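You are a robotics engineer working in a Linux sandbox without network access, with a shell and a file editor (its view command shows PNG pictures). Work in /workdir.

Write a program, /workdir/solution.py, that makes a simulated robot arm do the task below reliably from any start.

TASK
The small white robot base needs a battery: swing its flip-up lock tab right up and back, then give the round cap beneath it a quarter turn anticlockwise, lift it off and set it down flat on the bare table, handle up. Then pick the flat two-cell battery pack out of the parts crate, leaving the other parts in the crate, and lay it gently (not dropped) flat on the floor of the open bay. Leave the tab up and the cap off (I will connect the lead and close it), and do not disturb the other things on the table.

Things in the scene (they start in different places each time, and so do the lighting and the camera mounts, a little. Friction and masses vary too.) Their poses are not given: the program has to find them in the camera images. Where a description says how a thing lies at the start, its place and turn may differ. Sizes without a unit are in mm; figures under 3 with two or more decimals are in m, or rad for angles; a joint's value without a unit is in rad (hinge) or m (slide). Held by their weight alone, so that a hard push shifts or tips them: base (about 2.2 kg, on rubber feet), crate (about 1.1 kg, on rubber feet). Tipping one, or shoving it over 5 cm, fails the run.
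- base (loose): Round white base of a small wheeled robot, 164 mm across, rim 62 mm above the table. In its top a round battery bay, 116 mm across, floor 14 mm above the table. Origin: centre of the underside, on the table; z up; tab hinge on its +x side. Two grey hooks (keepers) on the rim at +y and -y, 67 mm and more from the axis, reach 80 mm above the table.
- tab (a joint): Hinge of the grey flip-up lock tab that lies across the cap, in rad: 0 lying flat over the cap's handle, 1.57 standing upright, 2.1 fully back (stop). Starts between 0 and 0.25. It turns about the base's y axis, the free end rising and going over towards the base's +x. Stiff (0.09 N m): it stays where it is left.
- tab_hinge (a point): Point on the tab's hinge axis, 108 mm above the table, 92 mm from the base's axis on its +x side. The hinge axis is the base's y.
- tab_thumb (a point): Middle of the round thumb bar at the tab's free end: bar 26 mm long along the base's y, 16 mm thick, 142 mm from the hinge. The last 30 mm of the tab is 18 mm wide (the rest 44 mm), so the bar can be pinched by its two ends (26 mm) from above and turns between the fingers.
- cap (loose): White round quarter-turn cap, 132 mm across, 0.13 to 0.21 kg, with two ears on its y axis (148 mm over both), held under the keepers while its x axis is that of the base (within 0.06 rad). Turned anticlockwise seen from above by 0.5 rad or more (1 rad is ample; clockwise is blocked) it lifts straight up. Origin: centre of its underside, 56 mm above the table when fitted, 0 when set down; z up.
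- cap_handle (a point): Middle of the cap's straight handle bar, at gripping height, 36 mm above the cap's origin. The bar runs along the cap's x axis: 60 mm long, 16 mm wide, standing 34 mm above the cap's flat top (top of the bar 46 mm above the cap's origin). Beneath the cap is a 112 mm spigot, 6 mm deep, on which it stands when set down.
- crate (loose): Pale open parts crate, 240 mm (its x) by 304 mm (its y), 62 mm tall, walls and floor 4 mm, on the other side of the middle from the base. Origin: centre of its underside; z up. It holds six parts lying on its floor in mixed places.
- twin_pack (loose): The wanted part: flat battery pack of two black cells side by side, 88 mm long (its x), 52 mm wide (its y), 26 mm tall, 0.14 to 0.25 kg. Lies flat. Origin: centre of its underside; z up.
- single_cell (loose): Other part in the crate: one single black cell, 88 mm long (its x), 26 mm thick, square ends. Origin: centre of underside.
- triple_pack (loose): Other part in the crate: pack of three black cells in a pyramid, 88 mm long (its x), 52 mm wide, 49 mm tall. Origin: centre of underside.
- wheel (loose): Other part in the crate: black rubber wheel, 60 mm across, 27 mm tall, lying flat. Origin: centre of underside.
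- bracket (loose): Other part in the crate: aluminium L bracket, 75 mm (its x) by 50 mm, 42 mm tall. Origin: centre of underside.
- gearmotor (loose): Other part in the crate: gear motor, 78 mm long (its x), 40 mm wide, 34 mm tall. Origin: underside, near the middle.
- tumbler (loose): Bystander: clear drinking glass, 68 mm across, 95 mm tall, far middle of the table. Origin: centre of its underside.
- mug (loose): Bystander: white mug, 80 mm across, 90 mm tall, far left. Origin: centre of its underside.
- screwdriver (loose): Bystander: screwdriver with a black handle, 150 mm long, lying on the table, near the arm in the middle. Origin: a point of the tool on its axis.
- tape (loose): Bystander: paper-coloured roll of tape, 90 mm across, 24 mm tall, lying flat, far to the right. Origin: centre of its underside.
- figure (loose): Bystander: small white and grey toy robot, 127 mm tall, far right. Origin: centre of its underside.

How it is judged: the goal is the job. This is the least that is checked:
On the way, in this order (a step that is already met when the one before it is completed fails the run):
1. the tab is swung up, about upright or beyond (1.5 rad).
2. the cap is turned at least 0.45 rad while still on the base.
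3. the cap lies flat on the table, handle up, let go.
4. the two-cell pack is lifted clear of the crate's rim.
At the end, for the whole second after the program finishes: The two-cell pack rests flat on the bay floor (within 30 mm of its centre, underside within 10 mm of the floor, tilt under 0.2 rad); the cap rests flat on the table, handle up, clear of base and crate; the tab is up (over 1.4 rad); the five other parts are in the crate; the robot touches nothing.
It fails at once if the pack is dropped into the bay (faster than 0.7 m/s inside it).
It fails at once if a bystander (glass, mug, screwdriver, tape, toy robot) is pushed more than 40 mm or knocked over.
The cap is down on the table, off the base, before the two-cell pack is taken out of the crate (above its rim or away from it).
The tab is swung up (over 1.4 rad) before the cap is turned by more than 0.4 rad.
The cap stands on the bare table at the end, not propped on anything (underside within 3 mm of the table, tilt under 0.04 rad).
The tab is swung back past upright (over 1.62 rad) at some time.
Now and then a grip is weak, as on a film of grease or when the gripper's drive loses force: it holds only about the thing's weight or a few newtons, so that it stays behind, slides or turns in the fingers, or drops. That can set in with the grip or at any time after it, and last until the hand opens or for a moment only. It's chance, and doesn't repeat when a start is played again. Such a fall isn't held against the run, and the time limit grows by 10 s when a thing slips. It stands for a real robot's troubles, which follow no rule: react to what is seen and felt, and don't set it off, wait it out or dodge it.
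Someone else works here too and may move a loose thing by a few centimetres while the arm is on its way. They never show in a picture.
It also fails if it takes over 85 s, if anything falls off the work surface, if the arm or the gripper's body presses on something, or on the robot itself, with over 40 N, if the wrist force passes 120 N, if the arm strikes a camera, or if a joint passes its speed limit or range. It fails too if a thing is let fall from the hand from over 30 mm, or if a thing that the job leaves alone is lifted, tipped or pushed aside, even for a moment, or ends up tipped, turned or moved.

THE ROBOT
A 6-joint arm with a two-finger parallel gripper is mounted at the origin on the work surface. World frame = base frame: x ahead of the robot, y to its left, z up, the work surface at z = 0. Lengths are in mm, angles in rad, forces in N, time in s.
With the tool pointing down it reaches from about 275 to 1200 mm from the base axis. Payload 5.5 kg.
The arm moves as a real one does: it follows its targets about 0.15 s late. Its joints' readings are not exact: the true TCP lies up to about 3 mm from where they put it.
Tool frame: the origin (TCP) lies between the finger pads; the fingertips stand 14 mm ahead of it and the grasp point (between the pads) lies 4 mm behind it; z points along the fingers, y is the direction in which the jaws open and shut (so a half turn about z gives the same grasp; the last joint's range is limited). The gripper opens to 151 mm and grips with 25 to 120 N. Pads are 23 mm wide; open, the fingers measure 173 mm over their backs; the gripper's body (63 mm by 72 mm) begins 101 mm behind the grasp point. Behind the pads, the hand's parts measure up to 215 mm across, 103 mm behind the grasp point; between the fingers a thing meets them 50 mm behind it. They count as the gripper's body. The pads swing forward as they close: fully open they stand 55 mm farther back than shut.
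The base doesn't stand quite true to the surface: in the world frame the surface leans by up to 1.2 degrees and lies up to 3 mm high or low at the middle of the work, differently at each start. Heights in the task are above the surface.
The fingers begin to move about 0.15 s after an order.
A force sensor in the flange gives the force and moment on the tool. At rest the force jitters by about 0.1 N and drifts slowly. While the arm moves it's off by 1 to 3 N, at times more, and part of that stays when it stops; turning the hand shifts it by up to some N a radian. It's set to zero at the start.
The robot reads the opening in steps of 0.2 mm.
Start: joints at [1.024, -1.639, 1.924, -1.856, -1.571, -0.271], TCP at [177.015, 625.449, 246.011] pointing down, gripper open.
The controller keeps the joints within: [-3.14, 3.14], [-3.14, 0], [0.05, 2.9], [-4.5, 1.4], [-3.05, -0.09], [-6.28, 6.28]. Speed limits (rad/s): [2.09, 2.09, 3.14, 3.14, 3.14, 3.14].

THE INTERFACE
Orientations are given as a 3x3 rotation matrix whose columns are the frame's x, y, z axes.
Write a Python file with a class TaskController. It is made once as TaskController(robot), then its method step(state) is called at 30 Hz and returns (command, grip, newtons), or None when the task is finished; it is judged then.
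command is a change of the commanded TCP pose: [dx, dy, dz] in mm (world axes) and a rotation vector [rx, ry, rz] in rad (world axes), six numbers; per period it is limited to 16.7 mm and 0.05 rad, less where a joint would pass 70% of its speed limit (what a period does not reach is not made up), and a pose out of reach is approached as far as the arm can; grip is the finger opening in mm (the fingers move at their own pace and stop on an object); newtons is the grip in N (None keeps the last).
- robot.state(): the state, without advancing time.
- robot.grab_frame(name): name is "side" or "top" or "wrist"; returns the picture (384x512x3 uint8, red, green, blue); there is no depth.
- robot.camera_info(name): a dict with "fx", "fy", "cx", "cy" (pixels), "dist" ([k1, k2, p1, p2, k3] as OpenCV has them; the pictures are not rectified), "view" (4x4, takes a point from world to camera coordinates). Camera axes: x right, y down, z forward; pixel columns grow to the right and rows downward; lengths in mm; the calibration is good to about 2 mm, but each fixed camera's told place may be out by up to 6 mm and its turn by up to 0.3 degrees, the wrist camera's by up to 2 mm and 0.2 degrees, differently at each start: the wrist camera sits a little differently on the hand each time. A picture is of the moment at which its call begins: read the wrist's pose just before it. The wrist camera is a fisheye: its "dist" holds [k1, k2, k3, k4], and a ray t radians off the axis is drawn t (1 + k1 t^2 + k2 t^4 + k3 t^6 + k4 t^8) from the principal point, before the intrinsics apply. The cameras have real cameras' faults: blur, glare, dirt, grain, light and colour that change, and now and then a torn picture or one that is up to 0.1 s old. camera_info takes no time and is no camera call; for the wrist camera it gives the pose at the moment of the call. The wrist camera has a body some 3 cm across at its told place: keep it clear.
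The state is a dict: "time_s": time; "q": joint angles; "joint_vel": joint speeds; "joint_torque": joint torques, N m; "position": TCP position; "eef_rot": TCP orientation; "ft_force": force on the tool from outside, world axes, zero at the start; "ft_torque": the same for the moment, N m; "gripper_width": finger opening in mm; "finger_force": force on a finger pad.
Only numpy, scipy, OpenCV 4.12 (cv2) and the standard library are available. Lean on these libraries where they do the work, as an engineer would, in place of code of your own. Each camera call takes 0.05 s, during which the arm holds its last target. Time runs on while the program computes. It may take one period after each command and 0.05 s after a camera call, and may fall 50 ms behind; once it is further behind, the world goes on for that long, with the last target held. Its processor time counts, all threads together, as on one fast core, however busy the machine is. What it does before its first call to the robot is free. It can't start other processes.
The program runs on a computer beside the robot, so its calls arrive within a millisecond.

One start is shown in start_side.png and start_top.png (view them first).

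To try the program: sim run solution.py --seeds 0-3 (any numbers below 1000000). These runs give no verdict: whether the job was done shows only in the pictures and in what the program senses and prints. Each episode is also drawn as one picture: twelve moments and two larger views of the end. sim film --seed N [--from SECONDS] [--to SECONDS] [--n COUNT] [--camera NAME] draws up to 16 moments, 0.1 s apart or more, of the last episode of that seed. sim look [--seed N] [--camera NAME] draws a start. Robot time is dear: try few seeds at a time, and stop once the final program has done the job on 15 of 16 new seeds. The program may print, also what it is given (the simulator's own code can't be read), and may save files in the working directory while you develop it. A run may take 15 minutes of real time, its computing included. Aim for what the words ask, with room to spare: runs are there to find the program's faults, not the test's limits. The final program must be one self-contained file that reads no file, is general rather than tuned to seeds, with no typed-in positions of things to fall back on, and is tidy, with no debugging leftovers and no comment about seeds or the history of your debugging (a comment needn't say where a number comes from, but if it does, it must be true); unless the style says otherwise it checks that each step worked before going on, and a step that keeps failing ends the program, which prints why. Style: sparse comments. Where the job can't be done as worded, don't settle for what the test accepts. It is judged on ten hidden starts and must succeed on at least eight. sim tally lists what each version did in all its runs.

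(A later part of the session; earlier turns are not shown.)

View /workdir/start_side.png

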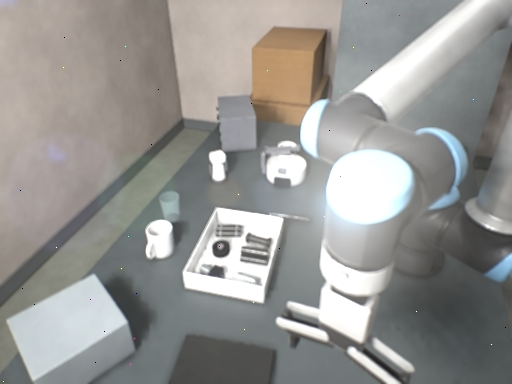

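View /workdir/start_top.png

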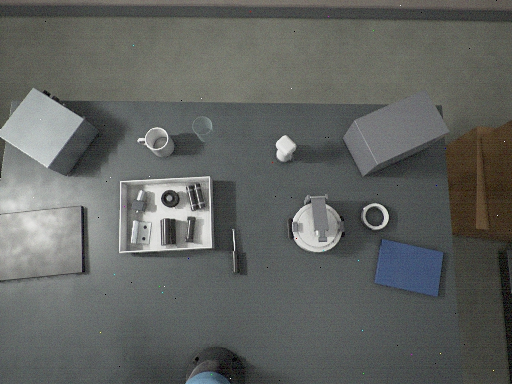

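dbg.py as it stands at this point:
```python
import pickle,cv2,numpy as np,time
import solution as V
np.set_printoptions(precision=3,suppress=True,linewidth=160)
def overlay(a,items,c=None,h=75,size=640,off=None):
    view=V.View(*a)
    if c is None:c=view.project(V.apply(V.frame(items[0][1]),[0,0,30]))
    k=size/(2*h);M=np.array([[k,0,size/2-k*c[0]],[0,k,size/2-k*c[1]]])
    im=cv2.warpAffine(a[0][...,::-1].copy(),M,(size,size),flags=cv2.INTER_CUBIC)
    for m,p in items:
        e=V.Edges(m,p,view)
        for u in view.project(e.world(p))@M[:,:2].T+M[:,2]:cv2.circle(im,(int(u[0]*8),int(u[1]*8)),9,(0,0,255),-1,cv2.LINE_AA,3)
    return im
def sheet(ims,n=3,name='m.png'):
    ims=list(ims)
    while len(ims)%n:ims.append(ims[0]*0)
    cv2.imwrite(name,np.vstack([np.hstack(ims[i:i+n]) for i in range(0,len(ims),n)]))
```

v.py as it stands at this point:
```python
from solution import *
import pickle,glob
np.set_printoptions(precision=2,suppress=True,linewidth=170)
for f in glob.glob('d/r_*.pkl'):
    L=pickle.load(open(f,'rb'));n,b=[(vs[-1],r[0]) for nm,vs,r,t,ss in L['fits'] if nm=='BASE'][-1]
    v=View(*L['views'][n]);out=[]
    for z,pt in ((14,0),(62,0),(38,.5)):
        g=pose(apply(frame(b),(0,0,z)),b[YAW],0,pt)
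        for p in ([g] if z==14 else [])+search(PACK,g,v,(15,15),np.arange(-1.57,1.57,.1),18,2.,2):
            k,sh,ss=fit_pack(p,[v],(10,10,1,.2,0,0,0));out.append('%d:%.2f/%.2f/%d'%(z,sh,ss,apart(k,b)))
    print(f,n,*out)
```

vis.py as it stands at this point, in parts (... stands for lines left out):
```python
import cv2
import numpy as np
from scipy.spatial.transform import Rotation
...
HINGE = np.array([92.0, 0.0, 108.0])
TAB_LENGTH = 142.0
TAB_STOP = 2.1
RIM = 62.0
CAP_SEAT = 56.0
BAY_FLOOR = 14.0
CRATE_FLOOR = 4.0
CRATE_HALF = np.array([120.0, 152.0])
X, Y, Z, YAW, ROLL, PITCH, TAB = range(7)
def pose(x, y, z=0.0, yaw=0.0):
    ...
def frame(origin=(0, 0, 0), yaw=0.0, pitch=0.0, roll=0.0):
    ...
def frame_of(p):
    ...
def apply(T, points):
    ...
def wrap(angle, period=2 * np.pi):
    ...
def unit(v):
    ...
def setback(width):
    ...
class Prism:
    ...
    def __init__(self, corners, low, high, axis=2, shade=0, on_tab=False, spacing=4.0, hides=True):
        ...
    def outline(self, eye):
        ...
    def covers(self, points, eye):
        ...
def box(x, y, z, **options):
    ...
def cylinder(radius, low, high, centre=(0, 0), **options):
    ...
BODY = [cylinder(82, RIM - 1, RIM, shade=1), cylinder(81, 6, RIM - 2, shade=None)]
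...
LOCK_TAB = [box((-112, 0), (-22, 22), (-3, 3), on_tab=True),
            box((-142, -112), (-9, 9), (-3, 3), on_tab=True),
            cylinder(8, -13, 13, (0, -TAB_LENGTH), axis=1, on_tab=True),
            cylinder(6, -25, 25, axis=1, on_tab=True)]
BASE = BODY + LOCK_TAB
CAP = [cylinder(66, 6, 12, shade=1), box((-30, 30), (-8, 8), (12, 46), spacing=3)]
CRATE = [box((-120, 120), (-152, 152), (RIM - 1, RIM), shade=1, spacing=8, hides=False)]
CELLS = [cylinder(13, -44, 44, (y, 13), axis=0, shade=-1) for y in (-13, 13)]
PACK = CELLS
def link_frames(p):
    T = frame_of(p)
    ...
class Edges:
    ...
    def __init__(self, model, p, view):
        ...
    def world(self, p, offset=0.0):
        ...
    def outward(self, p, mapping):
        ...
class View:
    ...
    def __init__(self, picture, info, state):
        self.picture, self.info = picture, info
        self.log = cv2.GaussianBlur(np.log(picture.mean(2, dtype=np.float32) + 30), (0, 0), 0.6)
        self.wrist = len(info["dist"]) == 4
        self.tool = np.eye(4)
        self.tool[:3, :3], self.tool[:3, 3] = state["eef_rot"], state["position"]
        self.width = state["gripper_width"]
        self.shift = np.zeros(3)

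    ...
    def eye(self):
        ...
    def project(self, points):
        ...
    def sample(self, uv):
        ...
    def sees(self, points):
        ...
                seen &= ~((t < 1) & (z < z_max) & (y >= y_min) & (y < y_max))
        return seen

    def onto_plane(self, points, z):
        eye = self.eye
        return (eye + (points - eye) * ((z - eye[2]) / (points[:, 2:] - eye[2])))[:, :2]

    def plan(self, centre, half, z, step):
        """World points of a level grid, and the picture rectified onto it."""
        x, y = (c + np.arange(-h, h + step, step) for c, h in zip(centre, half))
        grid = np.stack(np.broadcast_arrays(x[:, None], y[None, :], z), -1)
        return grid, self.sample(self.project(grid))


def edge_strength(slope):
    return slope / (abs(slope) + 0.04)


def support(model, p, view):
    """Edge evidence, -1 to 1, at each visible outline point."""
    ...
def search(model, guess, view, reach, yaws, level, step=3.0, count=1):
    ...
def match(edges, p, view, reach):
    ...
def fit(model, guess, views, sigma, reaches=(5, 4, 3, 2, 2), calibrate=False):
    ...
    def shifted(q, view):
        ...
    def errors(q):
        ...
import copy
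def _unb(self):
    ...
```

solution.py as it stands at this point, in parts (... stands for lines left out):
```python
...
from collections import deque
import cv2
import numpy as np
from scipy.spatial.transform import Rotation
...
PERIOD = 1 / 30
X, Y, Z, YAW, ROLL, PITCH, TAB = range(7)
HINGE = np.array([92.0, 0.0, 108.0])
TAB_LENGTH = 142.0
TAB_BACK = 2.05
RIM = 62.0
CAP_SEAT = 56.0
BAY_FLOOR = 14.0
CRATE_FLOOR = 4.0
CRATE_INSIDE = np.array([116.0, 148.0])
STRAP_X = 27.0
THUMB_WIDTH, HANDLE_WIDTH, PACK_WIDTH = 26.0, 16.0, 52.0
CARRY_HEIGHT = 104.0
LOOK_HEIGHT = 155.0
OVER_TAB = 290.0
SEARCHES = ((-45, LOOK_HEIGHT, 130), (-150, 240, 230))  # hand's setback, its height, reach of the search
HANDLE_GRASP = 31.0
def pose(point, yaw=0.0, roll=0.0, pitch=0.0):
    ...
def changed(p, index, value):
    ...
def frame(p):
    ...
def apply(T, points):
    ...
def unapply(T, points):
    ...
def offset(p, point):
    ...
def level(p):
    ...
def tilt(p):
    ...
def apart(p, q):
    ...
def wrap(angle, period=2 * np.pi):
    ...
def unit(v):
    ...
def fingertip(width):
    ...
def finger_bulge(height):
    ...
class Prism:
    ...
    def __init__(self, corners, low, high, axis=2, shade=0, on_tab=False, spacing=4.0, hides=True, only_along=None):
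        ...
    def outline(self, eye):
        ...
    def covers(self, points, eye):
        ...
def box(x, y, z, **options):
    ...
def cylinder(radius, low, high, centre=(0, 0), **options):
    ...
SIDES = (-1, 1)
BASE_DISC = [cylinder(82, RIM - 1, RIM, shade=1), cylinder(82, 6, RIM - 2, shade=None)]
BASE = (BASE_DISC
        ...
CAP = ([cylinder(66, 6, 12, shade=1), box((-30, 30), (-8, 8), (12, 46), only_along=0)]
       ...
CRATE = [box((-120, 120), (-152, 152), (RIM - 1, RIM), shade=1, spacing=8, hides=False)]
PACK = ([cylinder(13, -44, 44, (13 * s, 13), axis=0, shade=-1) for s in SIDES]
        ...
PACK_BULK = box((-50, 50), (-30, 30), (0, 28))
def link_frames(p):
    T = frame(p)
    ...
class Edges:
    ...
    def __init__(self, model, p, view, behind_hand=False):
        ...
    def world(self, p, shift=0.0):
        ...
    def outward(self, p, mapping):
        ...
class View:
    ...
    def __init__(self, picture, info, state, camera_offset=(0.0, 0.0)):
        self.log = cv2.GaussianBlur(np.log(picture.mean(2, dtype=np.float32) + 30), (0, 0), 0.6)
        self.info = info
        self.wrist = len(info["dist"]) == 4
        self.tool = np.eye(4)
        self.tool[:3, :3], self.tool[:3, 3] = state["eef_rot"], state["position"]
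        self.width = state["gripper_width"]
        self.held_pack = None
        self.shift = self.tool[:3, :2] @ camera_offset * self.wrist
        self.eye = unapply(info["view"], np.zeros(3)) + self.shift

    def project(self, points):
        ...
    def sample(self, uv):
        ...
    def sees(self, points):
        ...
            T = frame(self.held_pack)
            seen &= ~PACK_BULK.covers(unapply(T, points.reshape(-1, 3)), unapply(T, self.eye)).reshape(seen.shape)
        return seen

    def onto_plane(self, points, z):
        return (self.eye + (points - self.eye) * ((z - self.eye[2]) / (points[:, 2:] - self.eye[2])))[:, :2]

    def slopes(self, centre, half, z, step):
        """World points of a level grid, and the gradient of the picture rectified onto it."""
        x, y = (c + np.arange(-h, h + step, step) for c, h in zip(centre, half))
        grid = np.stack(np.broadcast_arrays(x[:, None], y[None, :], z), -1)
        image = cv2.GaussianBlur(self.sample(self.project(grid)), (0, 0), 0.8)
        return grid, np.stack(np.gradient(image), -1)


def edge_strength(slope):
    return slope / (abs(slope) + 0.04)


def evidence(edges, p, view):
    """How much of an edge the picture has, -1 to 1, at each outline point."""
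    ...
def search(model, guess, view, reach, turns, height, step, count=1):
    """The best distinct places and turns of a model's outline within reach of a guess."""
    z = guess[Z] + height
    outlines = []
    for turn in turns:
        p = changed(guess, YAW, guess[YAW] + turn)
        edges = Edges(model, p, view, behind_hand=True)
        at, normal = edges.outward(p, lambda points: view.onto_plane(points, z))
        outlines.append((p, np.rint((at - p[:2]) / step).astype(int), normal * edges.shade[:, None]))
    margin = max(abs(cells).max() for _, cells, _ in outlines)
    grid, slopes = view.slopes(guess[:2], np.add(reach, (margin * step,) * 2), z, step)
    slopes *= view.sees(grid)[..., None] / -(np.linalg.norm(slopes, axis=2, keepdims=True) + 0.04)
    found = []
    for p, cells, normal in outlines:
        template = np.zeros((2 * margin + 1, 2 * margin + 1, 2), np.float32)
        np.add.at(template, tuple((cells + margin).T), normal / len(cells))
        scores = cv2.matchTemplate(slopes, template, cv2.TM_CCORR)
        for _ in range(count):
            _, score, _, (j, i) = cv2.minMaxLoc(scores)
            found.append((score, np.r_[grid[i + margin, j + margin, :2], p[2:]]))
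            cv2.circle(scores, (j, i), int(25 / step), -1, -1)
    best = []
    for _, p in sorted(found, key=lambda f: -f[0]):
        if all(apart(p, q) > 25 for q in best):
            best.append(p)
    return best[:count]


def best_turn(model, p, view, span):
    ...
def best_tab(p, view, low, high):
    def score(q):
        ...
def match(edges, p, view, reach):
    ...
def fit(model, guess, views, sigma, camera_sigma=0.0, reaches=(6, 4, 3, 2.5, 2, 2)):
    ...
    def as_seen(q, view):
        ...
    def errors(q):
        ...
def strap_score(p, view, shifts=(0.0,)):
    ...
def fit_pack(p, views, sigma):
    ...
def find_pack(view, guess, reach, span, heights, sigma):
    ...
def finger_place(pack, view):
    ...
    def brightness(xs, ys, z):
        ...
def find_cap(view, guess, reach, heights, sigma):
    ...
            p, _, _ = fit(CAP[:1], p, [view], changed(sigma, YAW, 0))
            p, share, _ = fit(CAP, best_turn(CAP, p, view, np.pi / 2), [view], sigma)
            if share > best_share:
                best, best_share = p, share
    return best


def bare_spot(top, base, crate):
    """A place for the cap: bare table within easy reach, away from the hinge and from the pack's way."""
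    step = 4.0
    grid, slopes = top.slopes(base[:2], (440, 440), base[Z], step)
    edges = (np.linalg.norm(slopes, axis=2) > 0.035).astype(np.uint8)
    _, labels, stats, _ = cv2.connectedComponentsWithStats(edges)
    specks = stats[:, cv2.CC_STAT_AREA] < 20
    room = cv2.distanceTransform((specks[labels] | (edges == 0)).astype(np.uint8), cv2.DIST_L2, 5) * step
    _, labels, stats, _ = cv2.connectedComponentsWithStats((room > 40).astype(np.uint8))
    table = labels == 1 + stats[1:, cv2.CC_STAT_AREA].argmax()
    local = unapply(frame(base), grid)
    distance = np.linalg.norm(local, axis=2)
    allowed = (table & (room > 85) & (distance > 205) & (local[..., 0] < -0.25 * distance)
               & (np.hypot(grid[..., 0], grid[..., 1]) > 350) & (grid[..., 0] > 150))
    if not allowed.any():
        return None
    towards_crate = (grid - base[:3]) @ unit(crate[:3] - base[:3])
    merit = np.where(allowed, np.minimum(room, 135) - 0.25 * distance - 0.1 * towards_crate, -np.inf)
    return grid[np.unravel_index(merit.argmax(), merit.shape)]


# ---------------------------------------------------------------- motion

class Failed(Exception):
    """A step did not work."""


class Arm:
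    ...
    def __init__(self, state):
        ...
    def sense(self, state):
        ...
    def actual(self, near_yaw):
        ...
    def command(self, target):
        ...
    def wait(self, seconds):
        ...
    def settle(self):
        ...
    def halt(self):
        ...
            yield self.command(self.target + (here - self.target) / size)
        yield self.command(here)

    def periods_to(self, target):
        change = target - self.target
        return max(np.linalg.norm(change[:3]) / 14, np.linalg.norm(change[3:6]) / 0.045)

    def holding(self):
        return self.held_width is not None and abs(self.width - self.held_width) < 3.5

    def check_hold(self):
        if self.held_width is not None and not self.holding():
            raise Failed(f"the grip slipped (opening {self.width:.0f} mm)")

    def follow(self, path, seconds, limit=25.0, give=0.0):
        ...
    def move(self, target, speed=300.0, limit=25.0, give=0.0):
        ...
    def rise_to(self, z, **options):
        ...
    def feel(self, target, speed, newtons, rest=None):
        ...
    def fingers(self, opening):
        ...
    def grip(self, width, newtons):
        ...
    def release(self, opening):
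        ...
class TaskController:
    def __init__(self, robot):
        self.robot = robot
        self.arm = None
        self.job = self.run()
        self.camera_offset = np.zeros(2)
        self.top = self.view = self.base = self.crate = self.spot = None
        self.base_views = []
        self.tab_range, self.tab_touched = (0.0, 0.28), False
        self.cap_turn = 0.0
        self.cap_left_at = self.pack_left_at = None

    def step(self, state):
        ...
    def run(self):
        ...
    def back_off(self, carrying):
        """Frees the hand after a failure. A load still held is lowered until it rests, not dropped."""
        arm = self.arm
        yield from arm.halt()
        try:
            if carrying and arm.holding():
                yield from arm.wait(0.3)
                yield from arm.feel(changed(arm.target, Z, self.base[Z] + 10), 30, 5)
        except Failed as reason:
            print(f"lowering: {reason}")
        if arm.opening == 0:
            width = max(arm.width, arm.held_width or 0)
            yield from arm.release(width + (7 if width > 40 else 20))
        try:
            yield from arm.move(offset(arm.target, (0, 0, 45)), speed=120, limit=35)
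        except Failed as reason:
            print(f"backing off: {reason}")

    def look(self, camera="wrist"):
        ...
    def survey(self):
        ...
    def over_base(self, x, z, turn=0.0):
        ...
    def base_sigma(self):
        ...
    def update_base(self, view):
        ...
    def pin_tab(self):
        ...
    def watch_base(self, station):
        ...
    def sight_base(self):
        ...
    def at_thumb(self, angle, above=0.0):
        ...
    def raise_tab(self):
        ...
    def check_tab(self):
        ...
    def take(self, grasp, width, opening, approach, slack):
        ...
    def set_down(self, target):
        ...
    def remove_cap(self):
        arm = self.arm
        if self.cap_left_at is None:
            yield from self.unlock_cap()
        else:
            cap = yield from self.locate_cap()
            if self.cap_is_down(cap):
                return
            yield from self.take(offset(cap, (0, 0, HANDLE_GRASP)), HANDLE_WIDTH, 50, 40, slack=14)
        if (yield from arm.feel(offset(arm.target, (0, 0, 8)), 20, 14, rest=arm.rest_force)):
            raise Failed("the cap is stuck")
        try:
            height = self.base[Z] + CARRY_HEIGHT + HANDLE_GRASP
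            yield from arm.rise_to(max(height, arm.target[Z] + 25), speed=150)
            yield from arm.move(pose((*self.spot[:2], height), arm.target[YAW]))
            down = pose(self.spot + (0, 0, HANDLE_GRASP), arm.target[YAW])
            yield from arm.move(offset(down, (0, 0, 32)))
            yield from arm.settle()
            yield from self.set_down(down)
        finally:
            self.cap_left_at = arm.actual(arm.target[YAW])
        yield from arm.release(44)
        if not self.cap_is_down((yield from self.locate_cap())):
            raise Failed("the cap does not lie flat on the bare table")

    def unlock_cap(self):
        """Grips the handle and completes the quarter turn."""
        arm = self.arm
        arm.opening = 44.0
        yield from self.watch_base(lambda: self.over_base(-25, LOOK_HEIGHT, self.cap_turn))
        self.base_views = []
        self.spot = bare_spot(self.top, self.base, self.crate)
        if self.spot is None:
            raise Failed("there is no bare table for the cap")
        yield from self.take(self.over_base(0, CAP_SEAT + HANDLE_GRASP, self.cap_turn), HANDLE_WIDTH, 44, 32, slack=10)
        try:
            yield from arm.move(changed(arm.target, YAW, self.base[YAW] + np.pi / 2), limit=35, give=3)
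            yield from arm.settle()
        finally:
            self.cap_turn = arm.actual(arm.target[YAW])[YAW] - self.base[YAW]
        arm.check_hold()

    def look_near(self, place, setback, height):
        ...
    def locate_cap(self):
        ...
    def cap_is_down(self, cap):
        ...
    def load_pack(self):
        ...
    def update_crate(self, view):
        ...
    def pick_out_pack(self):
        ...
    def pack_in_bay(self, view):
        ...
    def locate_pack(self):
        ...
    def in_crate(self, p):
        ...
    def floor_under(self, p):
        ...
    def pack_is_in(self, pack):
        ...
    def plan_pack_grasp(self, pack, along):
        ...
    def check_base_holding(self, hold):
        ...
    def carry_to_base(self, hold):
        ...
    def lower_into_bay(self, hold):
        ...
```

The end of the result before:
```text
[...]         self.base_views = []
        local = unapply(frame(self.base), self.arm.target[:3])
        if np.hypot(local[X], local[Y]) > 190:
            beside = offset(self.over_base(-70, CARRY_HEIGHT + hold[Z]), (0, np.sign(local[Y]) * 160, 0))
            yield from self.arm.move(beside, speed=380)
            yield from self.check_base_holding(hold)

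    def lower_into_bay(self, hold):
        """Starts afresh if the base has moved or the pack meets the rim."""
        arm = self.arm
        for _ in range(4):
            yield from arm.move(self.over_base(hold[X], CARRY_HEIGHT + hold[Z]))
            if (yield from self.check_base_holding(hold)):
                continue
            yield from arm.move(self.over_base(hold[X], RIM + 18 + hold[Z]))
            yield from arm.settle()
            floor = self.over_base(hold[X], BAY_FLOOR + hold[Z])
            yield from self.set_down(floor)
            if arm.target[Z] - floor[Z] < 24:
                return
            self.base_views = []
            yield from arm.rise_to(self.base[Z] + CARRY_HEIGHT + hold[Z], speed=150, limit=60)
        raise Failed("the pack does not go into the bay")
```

```bash
cd /workdir; python3 -m pyflakes solution.py 2>/dev/null; grep -c '^def \|^class ' solution.py; grep '^def \|^class ' solution.py | sort | uniq -d; sim run solution.py --seeds 100-107
```

```text
35
seed 100: ran (49.19 s, 1.38 s of it while the program computed)
  peaks (forces smoothed over 0.04 s; joint_speed as a share of its limit): {'wrist_N': 10.38, 'joint_speed': 0.49}
  printed:
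    Done: the pack lies in the bay, the tab is up and the cap is on the table.
seed 101: ran (50.87 s, 1.28 s of it while the program computed)
  peaks (forces smoothed over 0.04 s; joint_speed as a share of its limit): {'wrist_N': 10.9, 'joint_speed': 0.6}
  printed:
    Done: the pack lies in the bay, the tab is up and the cap is on the table.
seed 102: ran (57.8 s, 1.78 s of it while the program computed)
  peaks (forces smoothed over 0.04 s; joint_speed as a share of its limit): {'wrist_N': 15.93, 'joint_speed': 0.45}
  printed:
    24.8 s, taking the cap off: the grip slipped (opening 12 mm)
    Done: the pack lies in the bay, the tab is up and the cap is on the table.
seed 103: ran (57.98 s, 1.52 s of it while the program computed)
  peaks (forces smoothed over 0.04 s; joint_speed as a share of its limit): {'wrist_N': 14.69, 'joint_speed': 0.65}
  printed:
    24.9 s, taking the cap off: the grip slipped (opening 4 mm)
    Done: the pack lies in the bay, the tab is up and the cap is on the table.
seed 104: ran (48.89 s, 1.57 s of it while the program computed)
  peaks (forces smoothed over 0.04 s; joint_speed as a share of its limit): {'wrist_N': 20.88, 'joint_speed': 0.6}
  printed:
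    Done: the pack lies in the bay, the tab is up and the cap is on the table.
seed 105: ran (49.3 s, 1.52 s of it while the program computed)
  peaks (forces smoothed over 0.04 s; joint_speed as a share of its limit): {'wrist_N': 9.92, 'joint_speed': 0.49}
  printed:
    Done: the pack lies in the bay, the tab is up and the cap is on the table.
seed 106: ran (51.95 s, 1.43 s of it while the program computed)
  peaks (forces smoothed over 0.04 s; joint_speed as a share of its limit): {'wrist_N': 9.29, 'joint_speed': 0.58}
  printed:
    Done: the pack lies in the bay, the tab is up and the cap is on the table.
seed 107: ran (49.54 s, 1.09 s of it while the program computed)
  peaks (forces smoothed over 0.04 s; joint_speed as a share of its limit): {'wrist_N': 28.67, 'joint_speed': 0.61}
  printed:
    Done: the pack lies in the bay, the tab is up and the cap is on the table.
seed 100 drawn, picture: /workdir/pics/film_34_100.png
seed 101 drawn, picture: /workdir/pics/film_34_101.png
seed 102 drawn, picture: /workdir/pics/film_34_102.png
seed 103 drawn, picture: /workdir/pics/film_34_103.png
seed 104 drawn, picture: /workdir/pics/film_34_104.png
seed 105 drawn, picture: /workdir/pics/film_34_105.png
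seed 106 drawn, picture: /workdir/pics/film_34_106.png
seed 107 drawn, picture: /workdir/pics/film_34_107.png
8 run
```

```bash
cd /workdir; cat > cmp.py <<'E'
import sys,subprocess,glob,cv2,numpy as np,os
rows=[]
for s in sys.argv[1:]:
    p=subprocess.run(['sim','look','--seed',s,'--camera','top'],capture_output=True,text=True).stdout.split()[-1]
    a=cv2.resize(cv2.imread(p),(600,450),interpolation=cv2.INTER_CUBIC);f=cv2.imread(max(glob.glob(f'pics/film_*_{s}.png'),key=os.path.getmtime))
    b=f[-450:,600:];w=f[-450:,:600]
    r=np.hstack([a[120:400,80:480],b[120:400,80:480],w[20:300,200:400]]);cv2.putText(r,s,(5,20),0,.7,(0,255,255),2);rows.append(r)
cv2.imwrite('m.png',np.vstack([np.hstack(rows[i:i+2]) for i in range(0,len(rows),2)]))
E
python3 cmp.py 100 101 102 103 104 105 106 107
```

View /workdir/m.png

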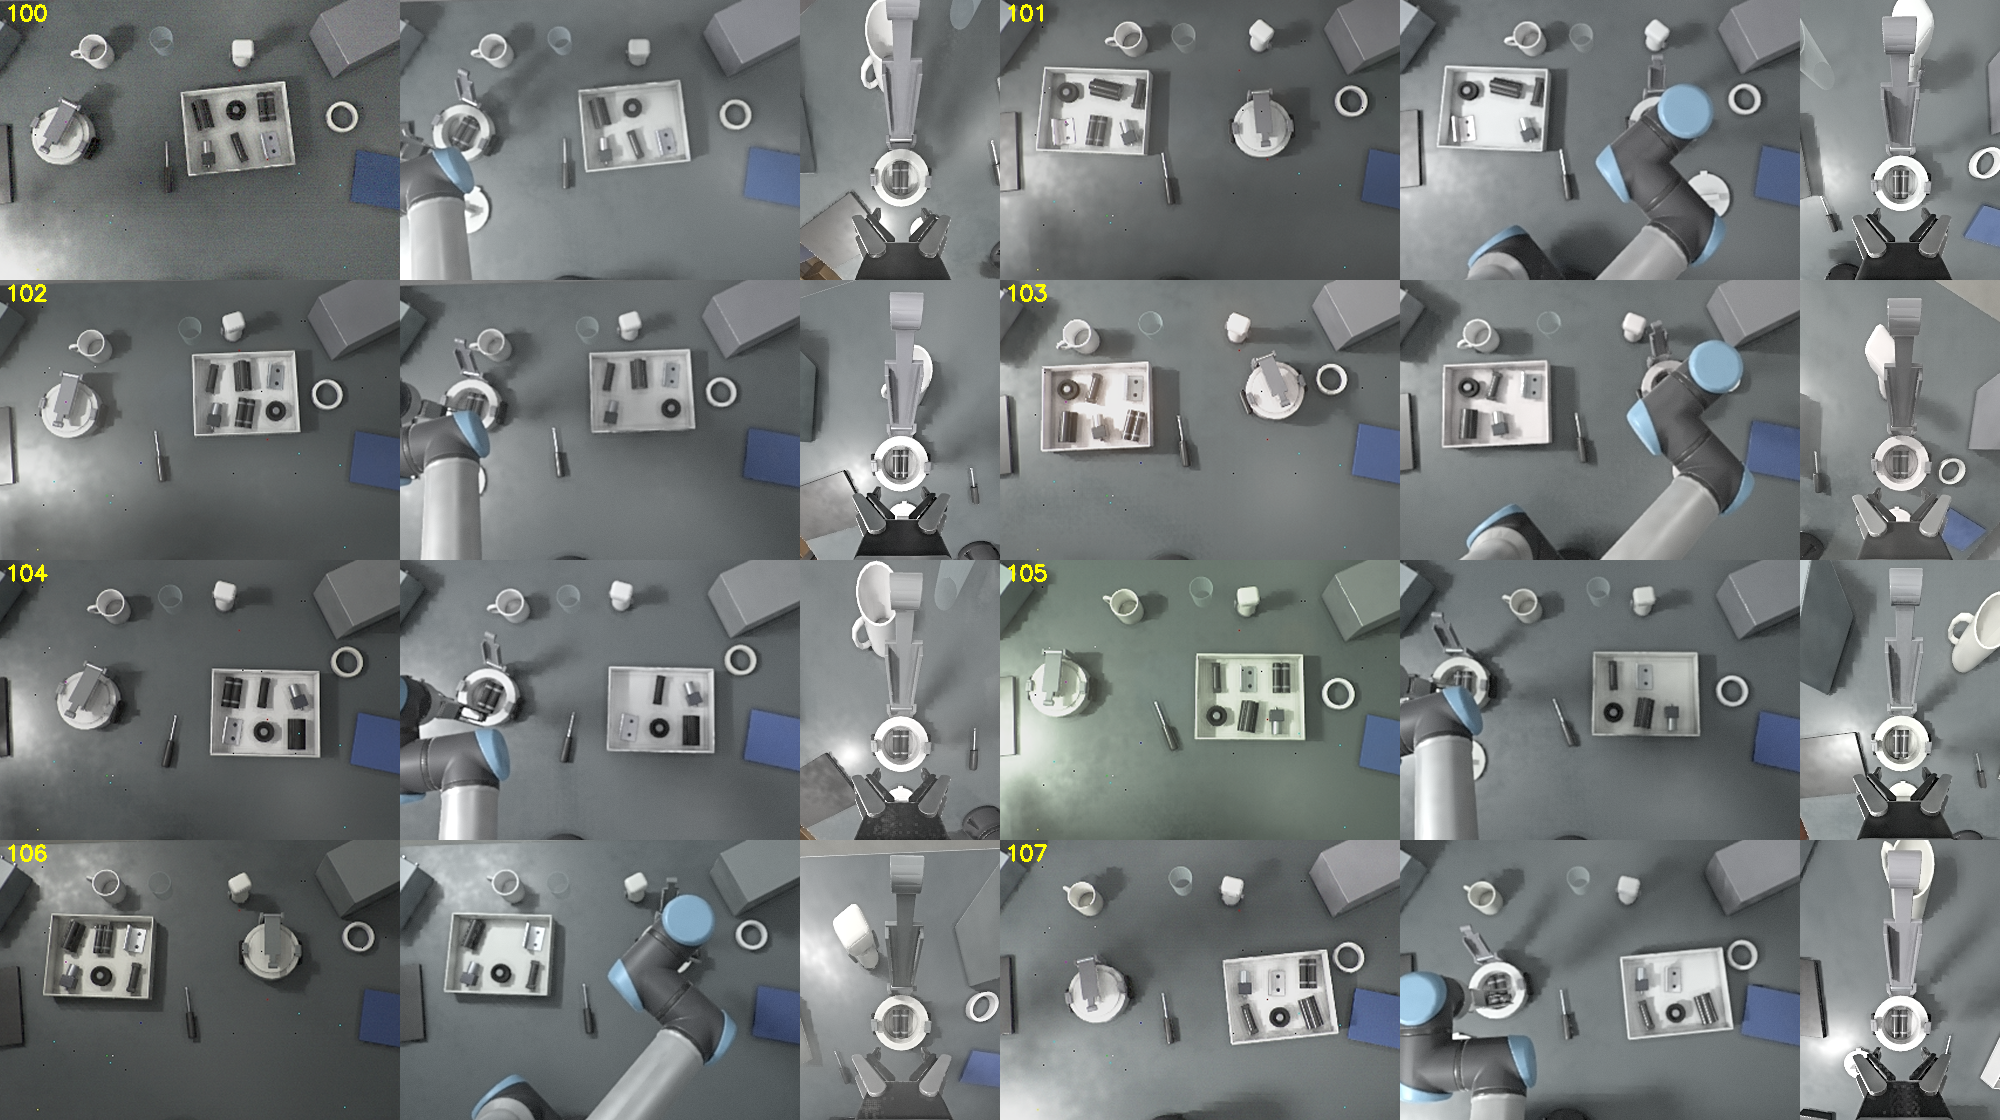

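```bash
cd /workdir; sim run solution.py --seeds 108-115 | grep -v drawn; python3 cmp.py 108 109 110 111 112 113 114 115
```

View /workdir/m.png

```text
seed 108: ran (48.92 s, 1.1 s of it while the program computed)
  peaks (forces smoothed over 0.04 s; joint_speed as a share of its limit): {'wrist_N': 11.9, 'joint_speed': 0.44}
  printed:
    Done: the pack lies in the bay, the tab is up and the cap is on the table.
seed 109: ran (58.58 s, 2.43 s of it while the program computed)
  peaks (forces smoothed over 0.04 s; joint_speed as a share of its limit): {'wrist_N': 111.29, 'joint_speed': 0.62}
  printed:
    40.6 s, putting the pack in: the grip slipped (opening 45 mm)
    backing off: the hand met 109 N
    Done: the pack lies in the bay, the tab is up and the cap is on the table.
seed 110: ran (50.84 s, 1.36 s of it while the program computed)
  peaks (forces smoothed over 0.04 s; joint_speed as a share of its limit): {'wrist_N': 11.5, 'joint_speed': 0.6}
  printed:
    Done: the pack lies in the bay, the tab is up and the cap is on the table.
seed 111: ran (49.68 s, 1.23 s of it while the program computed)
  peaks (forces smoothed over 0.04 s; joint_speed as a share of its limit): {'wrist_N': 9.47, 'joint_speed': 0.47}
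  printed:
    Done: the pack lies in the bay, the tab is up and the cap is on the table.
seed 112: ran (49.51 s, 1.09 s of it while the program computed)
  peaks (forces smoothed over 0.04 s; joint_speed as a share of its limit): {'wrist_N': 15.67, 'joint_speed': 0.48}
  printed:
    Done: the pack lies in the bay, the tab is up and the cap is on the table.
seed 113: ran (48.94 s, 1.46 s of it while the program computed)
  peaks (forces smoothed over 0.04 s; joint_speed as a share of its limit): {'wrist_N': 11.23, 'joint_speed': 0.51}
  printed:
    Done: the pack lies in the bay, the tab is up and the cap is on the table.
seed 114: ran (51.72 s, 1.6 s of it while the program computed)
  peaks (forces smoothed over 0.04 s; joint_speed as a share of its limit): {'wrist_N': 11.61, 'joint_speed': 0.66}
  printed:
    Done: the pack lies in the bay, the tab is up and the cap is on the table.
seed 115: ran (83.53 s, 0.65 s of it while the program computed)
  peaks (forces smoothed over 0.04 s; joint_speed as a share of its limit): {'wrist_N': 21.49, 'joint_speed': 0.57}
  printed:
    30.6 s, taking the cap off: the cap does not lie flat on the bare table
    43.2 s, taking the cap off: the cap does not lie flat on the bare table
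    55.9 s, taking the cap off: the cap does not lie flat on the bare table
    68.6 s, taking the cap off: the cap does not lie flat on the bare table
    81.5 s, taking the cap off: the cap does not lie flat on the bare table
    Stopped: taking the cap off kept failing.
8 run
```

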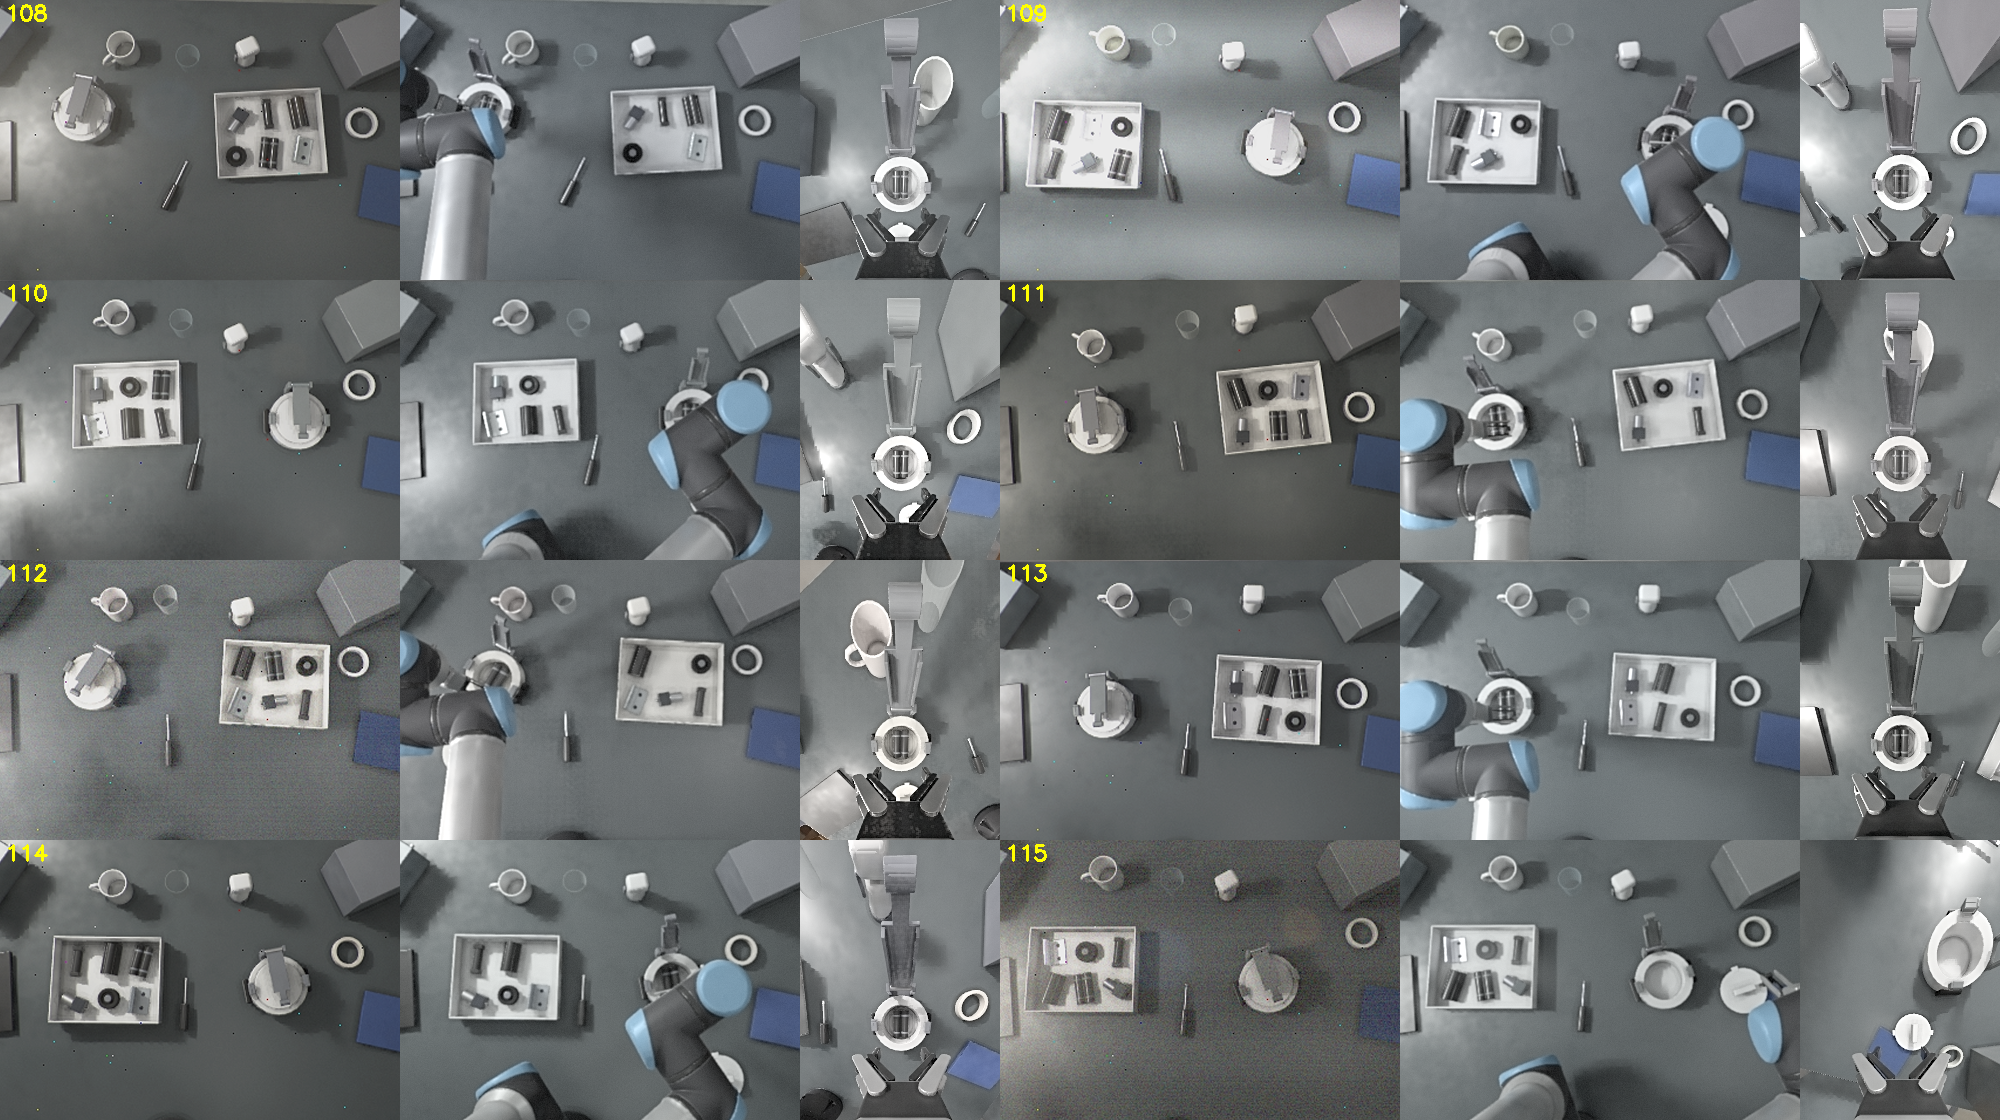

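```bash
cd /workdir; sim film --seed 109 --from 39.6 --to 42.2 --n 12 --camera wrist; cat solution.py dev_tail.py > dev.py; cat >> dev.py <<'E'
_rc=TaskController.unlock_cap
def _u(s):
    pickle.dump(LOG,open(f'd/r_{s.id}.pkl','wb'));s.job=iter(());yield None
TaskController.unlock_cap=_u
E
sim run dev.py --seeds 115
```

```text
picture: /workdir/pics/part_2_109.png
seed 115: ran (18.53 s, 0.53 s of it while the program computed)
  peaks (forces smoothed over 0.04 s; joint_speed as a share of its limit): {'wrist_N': 7.44, 'joint_speed': 0.57}
  printed:
    id 13143
    cam [0.04 0.33]
seed 115 drawn, picture: /workdir/pics/film_43_115.png
1 run
```

View /workdir/pics/part_2_109.png

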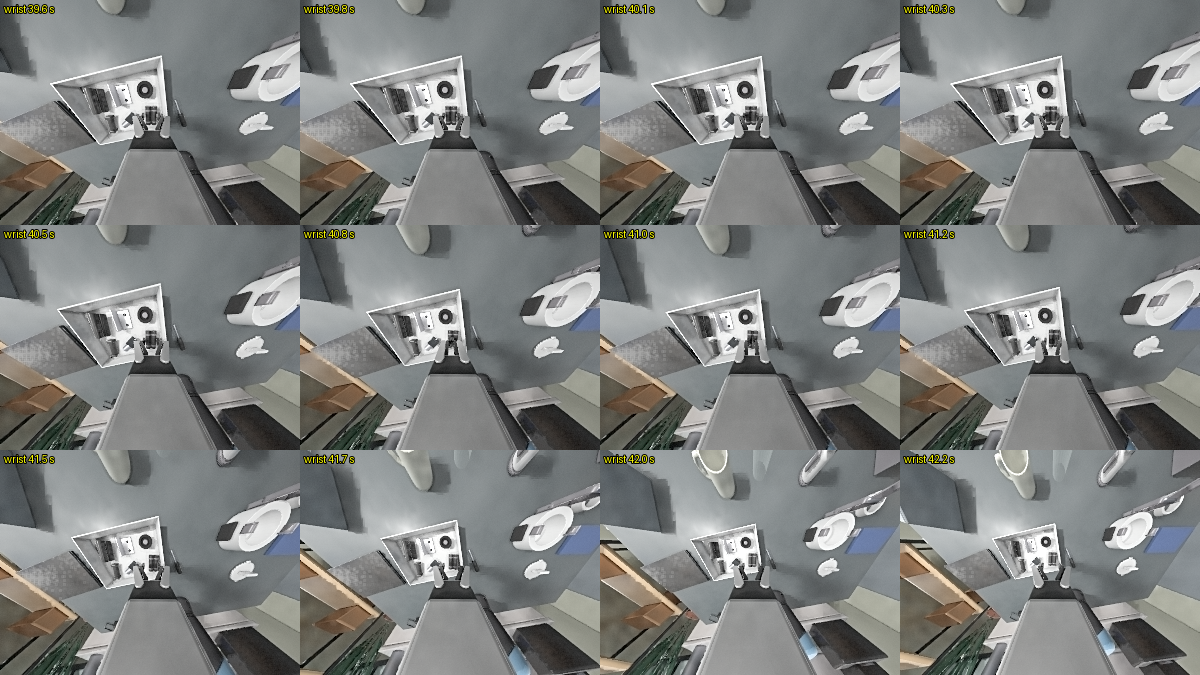

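```bash
cd /workdir; cat > e6.py <<'E'
exec(open('ed.py').read())
rep("        self.info = info\n","        self.picture, self.info = picture, info\n")
between("    def slopes(","def edge_strength",'''    def plan(self, centre, half, z, step):
        """World points of a level grid, and where they are in the picture."""
        x, y = (c + np.arange(-h, h + step, step) for c, h in zip(centre, half))
        grid = np.stack(np.broadcast_arrays(x[:, None], y[None, :], z), -1)
        return grid, self.project(grid).astype(np.float32)


''')
rep("    grid, slopes = view.slopes(guess[:2], np.add(reach, (margin * step,) * 2), z, step)\n",
"    grid, uv = view.plan(guess[:2], np.add(reach, (margin * step,) * 2), z, step)\n    slopes = np.stack(np.gradient(cv2.GaussianBlur(view.sample(uv), (0, 0), 0.8)), -1)\n")
between("def bare_spot","# ---------------------------------------------------------------- motion",'''def free_room(top, around, step=4.0):
    """A grid on the table, and each point's distance from the nearest change of brightness or colour."""
    grid, uv = top.plan(around[:2], (440, 440), around[Z], step)
    picture = cv2.remap(cv2.medianBlur(top.picture, 3), uv, None, cv2.INTER_LINEAR)
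    red, green, blue = cv2.split(cv2.GaussianBlur(np.log(picture.astype(np.float32) + 30), (0, 0), 1.5))
    edges = np.zeros(red.shape, np.uint8)
    for channel, least in ((red + green + blue, 0.05), (blue - red, 0.012)):
        slope = np.hypot(*np.gradient(channel))
        edges |= slope > max(least, 3.5 * np.median(slope))
    _, labels, stats, _ = cv2.connectedComponentsWithStats(edges)
    specks = stats[:, cv2.CC_STAT_AREA] < 40
    return grid, cv2.distanceTransform((specks[labels] | (edges == 0)).astype(np.uint8), cv2.DIST_L2, 5) * step


def bare_spot(top, base, avoid):
    """A place for the cap: bare table within easy reach, on the side of the base away from the hinge."""
    grid, room = free_room(top, base)
    _, labels, stats, _ = cv2.connectedComponentsWithStats((room > 40).astype(np.uint8))
    if len(stats) < 2:
        return None
    table = labels == 1 + stats[1:, cv2.CC_STAT_AREA].argmax()
    local = unapply(frame(base), grid)
    distance = np.linalg.norm(local, axis=2)
    allowed = (table & (room > 78) & (distance > 205) & (local[..., X] < -0.4 * distance)
               & (np.hypot(grid[..., X], grid[..., Y]) > 340) & (grid[..., X] > 120))
    for place in avoid:
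        allowed &= np.linalg.norm(grid - place, axis=2) > 100
    if not allowed.any():
        return None
    merit = np.where(allowed, np.minimum(room, 125) - 0.2 * distance - 0.1 * local[..., X], -np.inf)
    return grid[np.unravel_index(merit.argmax(), merit.shape)]


''')
rep('''        self.spot = bare_spot(self.top, self.base, self.crate)
        if self.spot is None:
            raise Failed("there is no bare table for the cap")
''','''        self.choose_spot()
''')
rep('''            raise Failed("the cap does not lie flat on the bare table")
''','''            self.bad_spots.append(self.spot)
            self.choose_spot()
            raise Failed("the cap does not lie flat on the bare table")

    def choose_spot(self):
        spot = bare_spot(self.top, self.base, self.bad_spots)
        if spot is None:
            raise Failed("there is no bare table for the cap")
        self.spot = spot
''')
rep("        self.base_views = []\n        self.tab_range,","        self.base_views, self.bad_spots = [], []\n        self.tab_range,")
rep('''        if self.held_width is not None and not self.holding():
            raise''','''        if self.held_width is not None and not self.holding():
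            raise''')
rep('''        yield from arm.halt()
        try:
            if carrying and arm.holding():
                yield from arm.wait(0.3)
                yield from arm.feel(changed(arm.target, Z, self.base[Z] + 10), 30, 5)
        except Failed as reason:
            print(f"lowering: {reason}")
        if arm.opening == 0:
            width = max(arm.width, arm.held_width or 0)
            yield from arm.release(width + (7 if width > 40 else 20))
''','''        try:
            if carrying and arm.holding():
                yield from arm.stop_descent()
                yield from arm.settle()
                yield from arm.feel(changed(arm.target, Z, self.base[Z] + 10), 30, 5)
        except Failed as reason:
            print(f"lowering: {reason}")
        if arm.opening == 0:
            width = max(arm.width, arm.held_width or 0)
            arm.opening = width + (7 if width > 40 else 20)
            yield from arm.stop_descent()
            yield from arm.release(arm.opening)
''')
between("    def halt(","    def holding",'''    def jump(self, target):
        change = target - self.target
        periods = int(max(np.linalg.norm(change[:3]) / 14, np.linalg.norm(change[3:6]) / 0.045)) + 1
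        for _ in range(periods):
            yield self.command(self.target + change / periods)

    def halt(self):
        """Brings the target back to where the lagging arm is."""
        yield from self.jump(self.actual(self.target[YAW]))

    def stop_descent(self):
        """Unlike halt, never sends a rising hand back down onto what it has just lost."""
        yield from self.jump(changed(self.target, Z, max(self.target[Z], self.state["position"][Z])))

''')
open('solution.py','w').write(s)
E
python3 e6.py; cat > v.py <<'E'
from solution import *
import pickle,glob
from dbg import sheet
ims=[]
for f in sorted(glob.glob('d/r_*.pkl')):
    L=pickle.load(open(f,'rb'));b=[r[0] for nm,vs,r,t,ss in L['fits'] if nm=='BASE'][-1]
    v=View(*L['views'][0]);grid,room=free_room(v,b);sp=bare_spot(v,b,[]);sp2=bare_spot(v,b,[sp])
    im=cv2.remap(v.picture[...,::-1].copy(),v.project(grid).astype(np.float32),None,1);im[room==0,2]=255
    for q,c in ((sp,(0,255,0)),(sp2,(0,255,255))):
        if q is not None:i,j=((q[:2]-grid[0,0,:2])/4).astype(int);cv2.circle(im,(int(j),int(i)),18,c);print(f,q.round(),room[i,j].round())
    ims.append(cv2.resize(im[::-1,::-1],(400,400)))
sheet(ims,5)
E
python3 v.py
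```

View /workdir/m.png

```text
d/r_12635.pkl [ 249. -383.    1.] 123.0
d/r_12635.pkl [ 273. -283.    1.] 125.0
d/r_13143.pkl [ 234. -289.   -1.] 125.0
d/r_13143.pkl [ 238. -389.   -1.] 128.0
d/r_13989.pkl [295. 316.   1.] 126.0
d/r_13989.pkl [207. 372.   1.] 127.0
d/r_14006.pkl [ 325. -295.   -2.] 125.0
d/r_14006.pkl [ 285. -387.   -2.] 129.0
d/r_14211.pkl [ 307. -194.   -4.] 125.0
d/r_14211.pkl [ 255. -282.   -4.] 128.0
d/r_14520.pkl [ 308. -215.    1.] 126.0
d/r_14520.pkl [ 296. -315.    1.] 126.0
d/r_14935.pkl [297. 324.  11.] 126.0
d/r_14935.pkl [213. 384.  11.] 127.0
d/r_16246.pkl [287. 317.   5.] 126.0
d/r_16246.pkl [267. 217.   5.] 128.0
d/r_16310.pkl [309. 310.   8.] 126.0
d/r_16310.pkl [333. 210.   8.] 126.0
d/r_17609.pkl [243. 247.   1.] 126.0
d/r_17609.pkl [239. 347.   1.] 126.0
```

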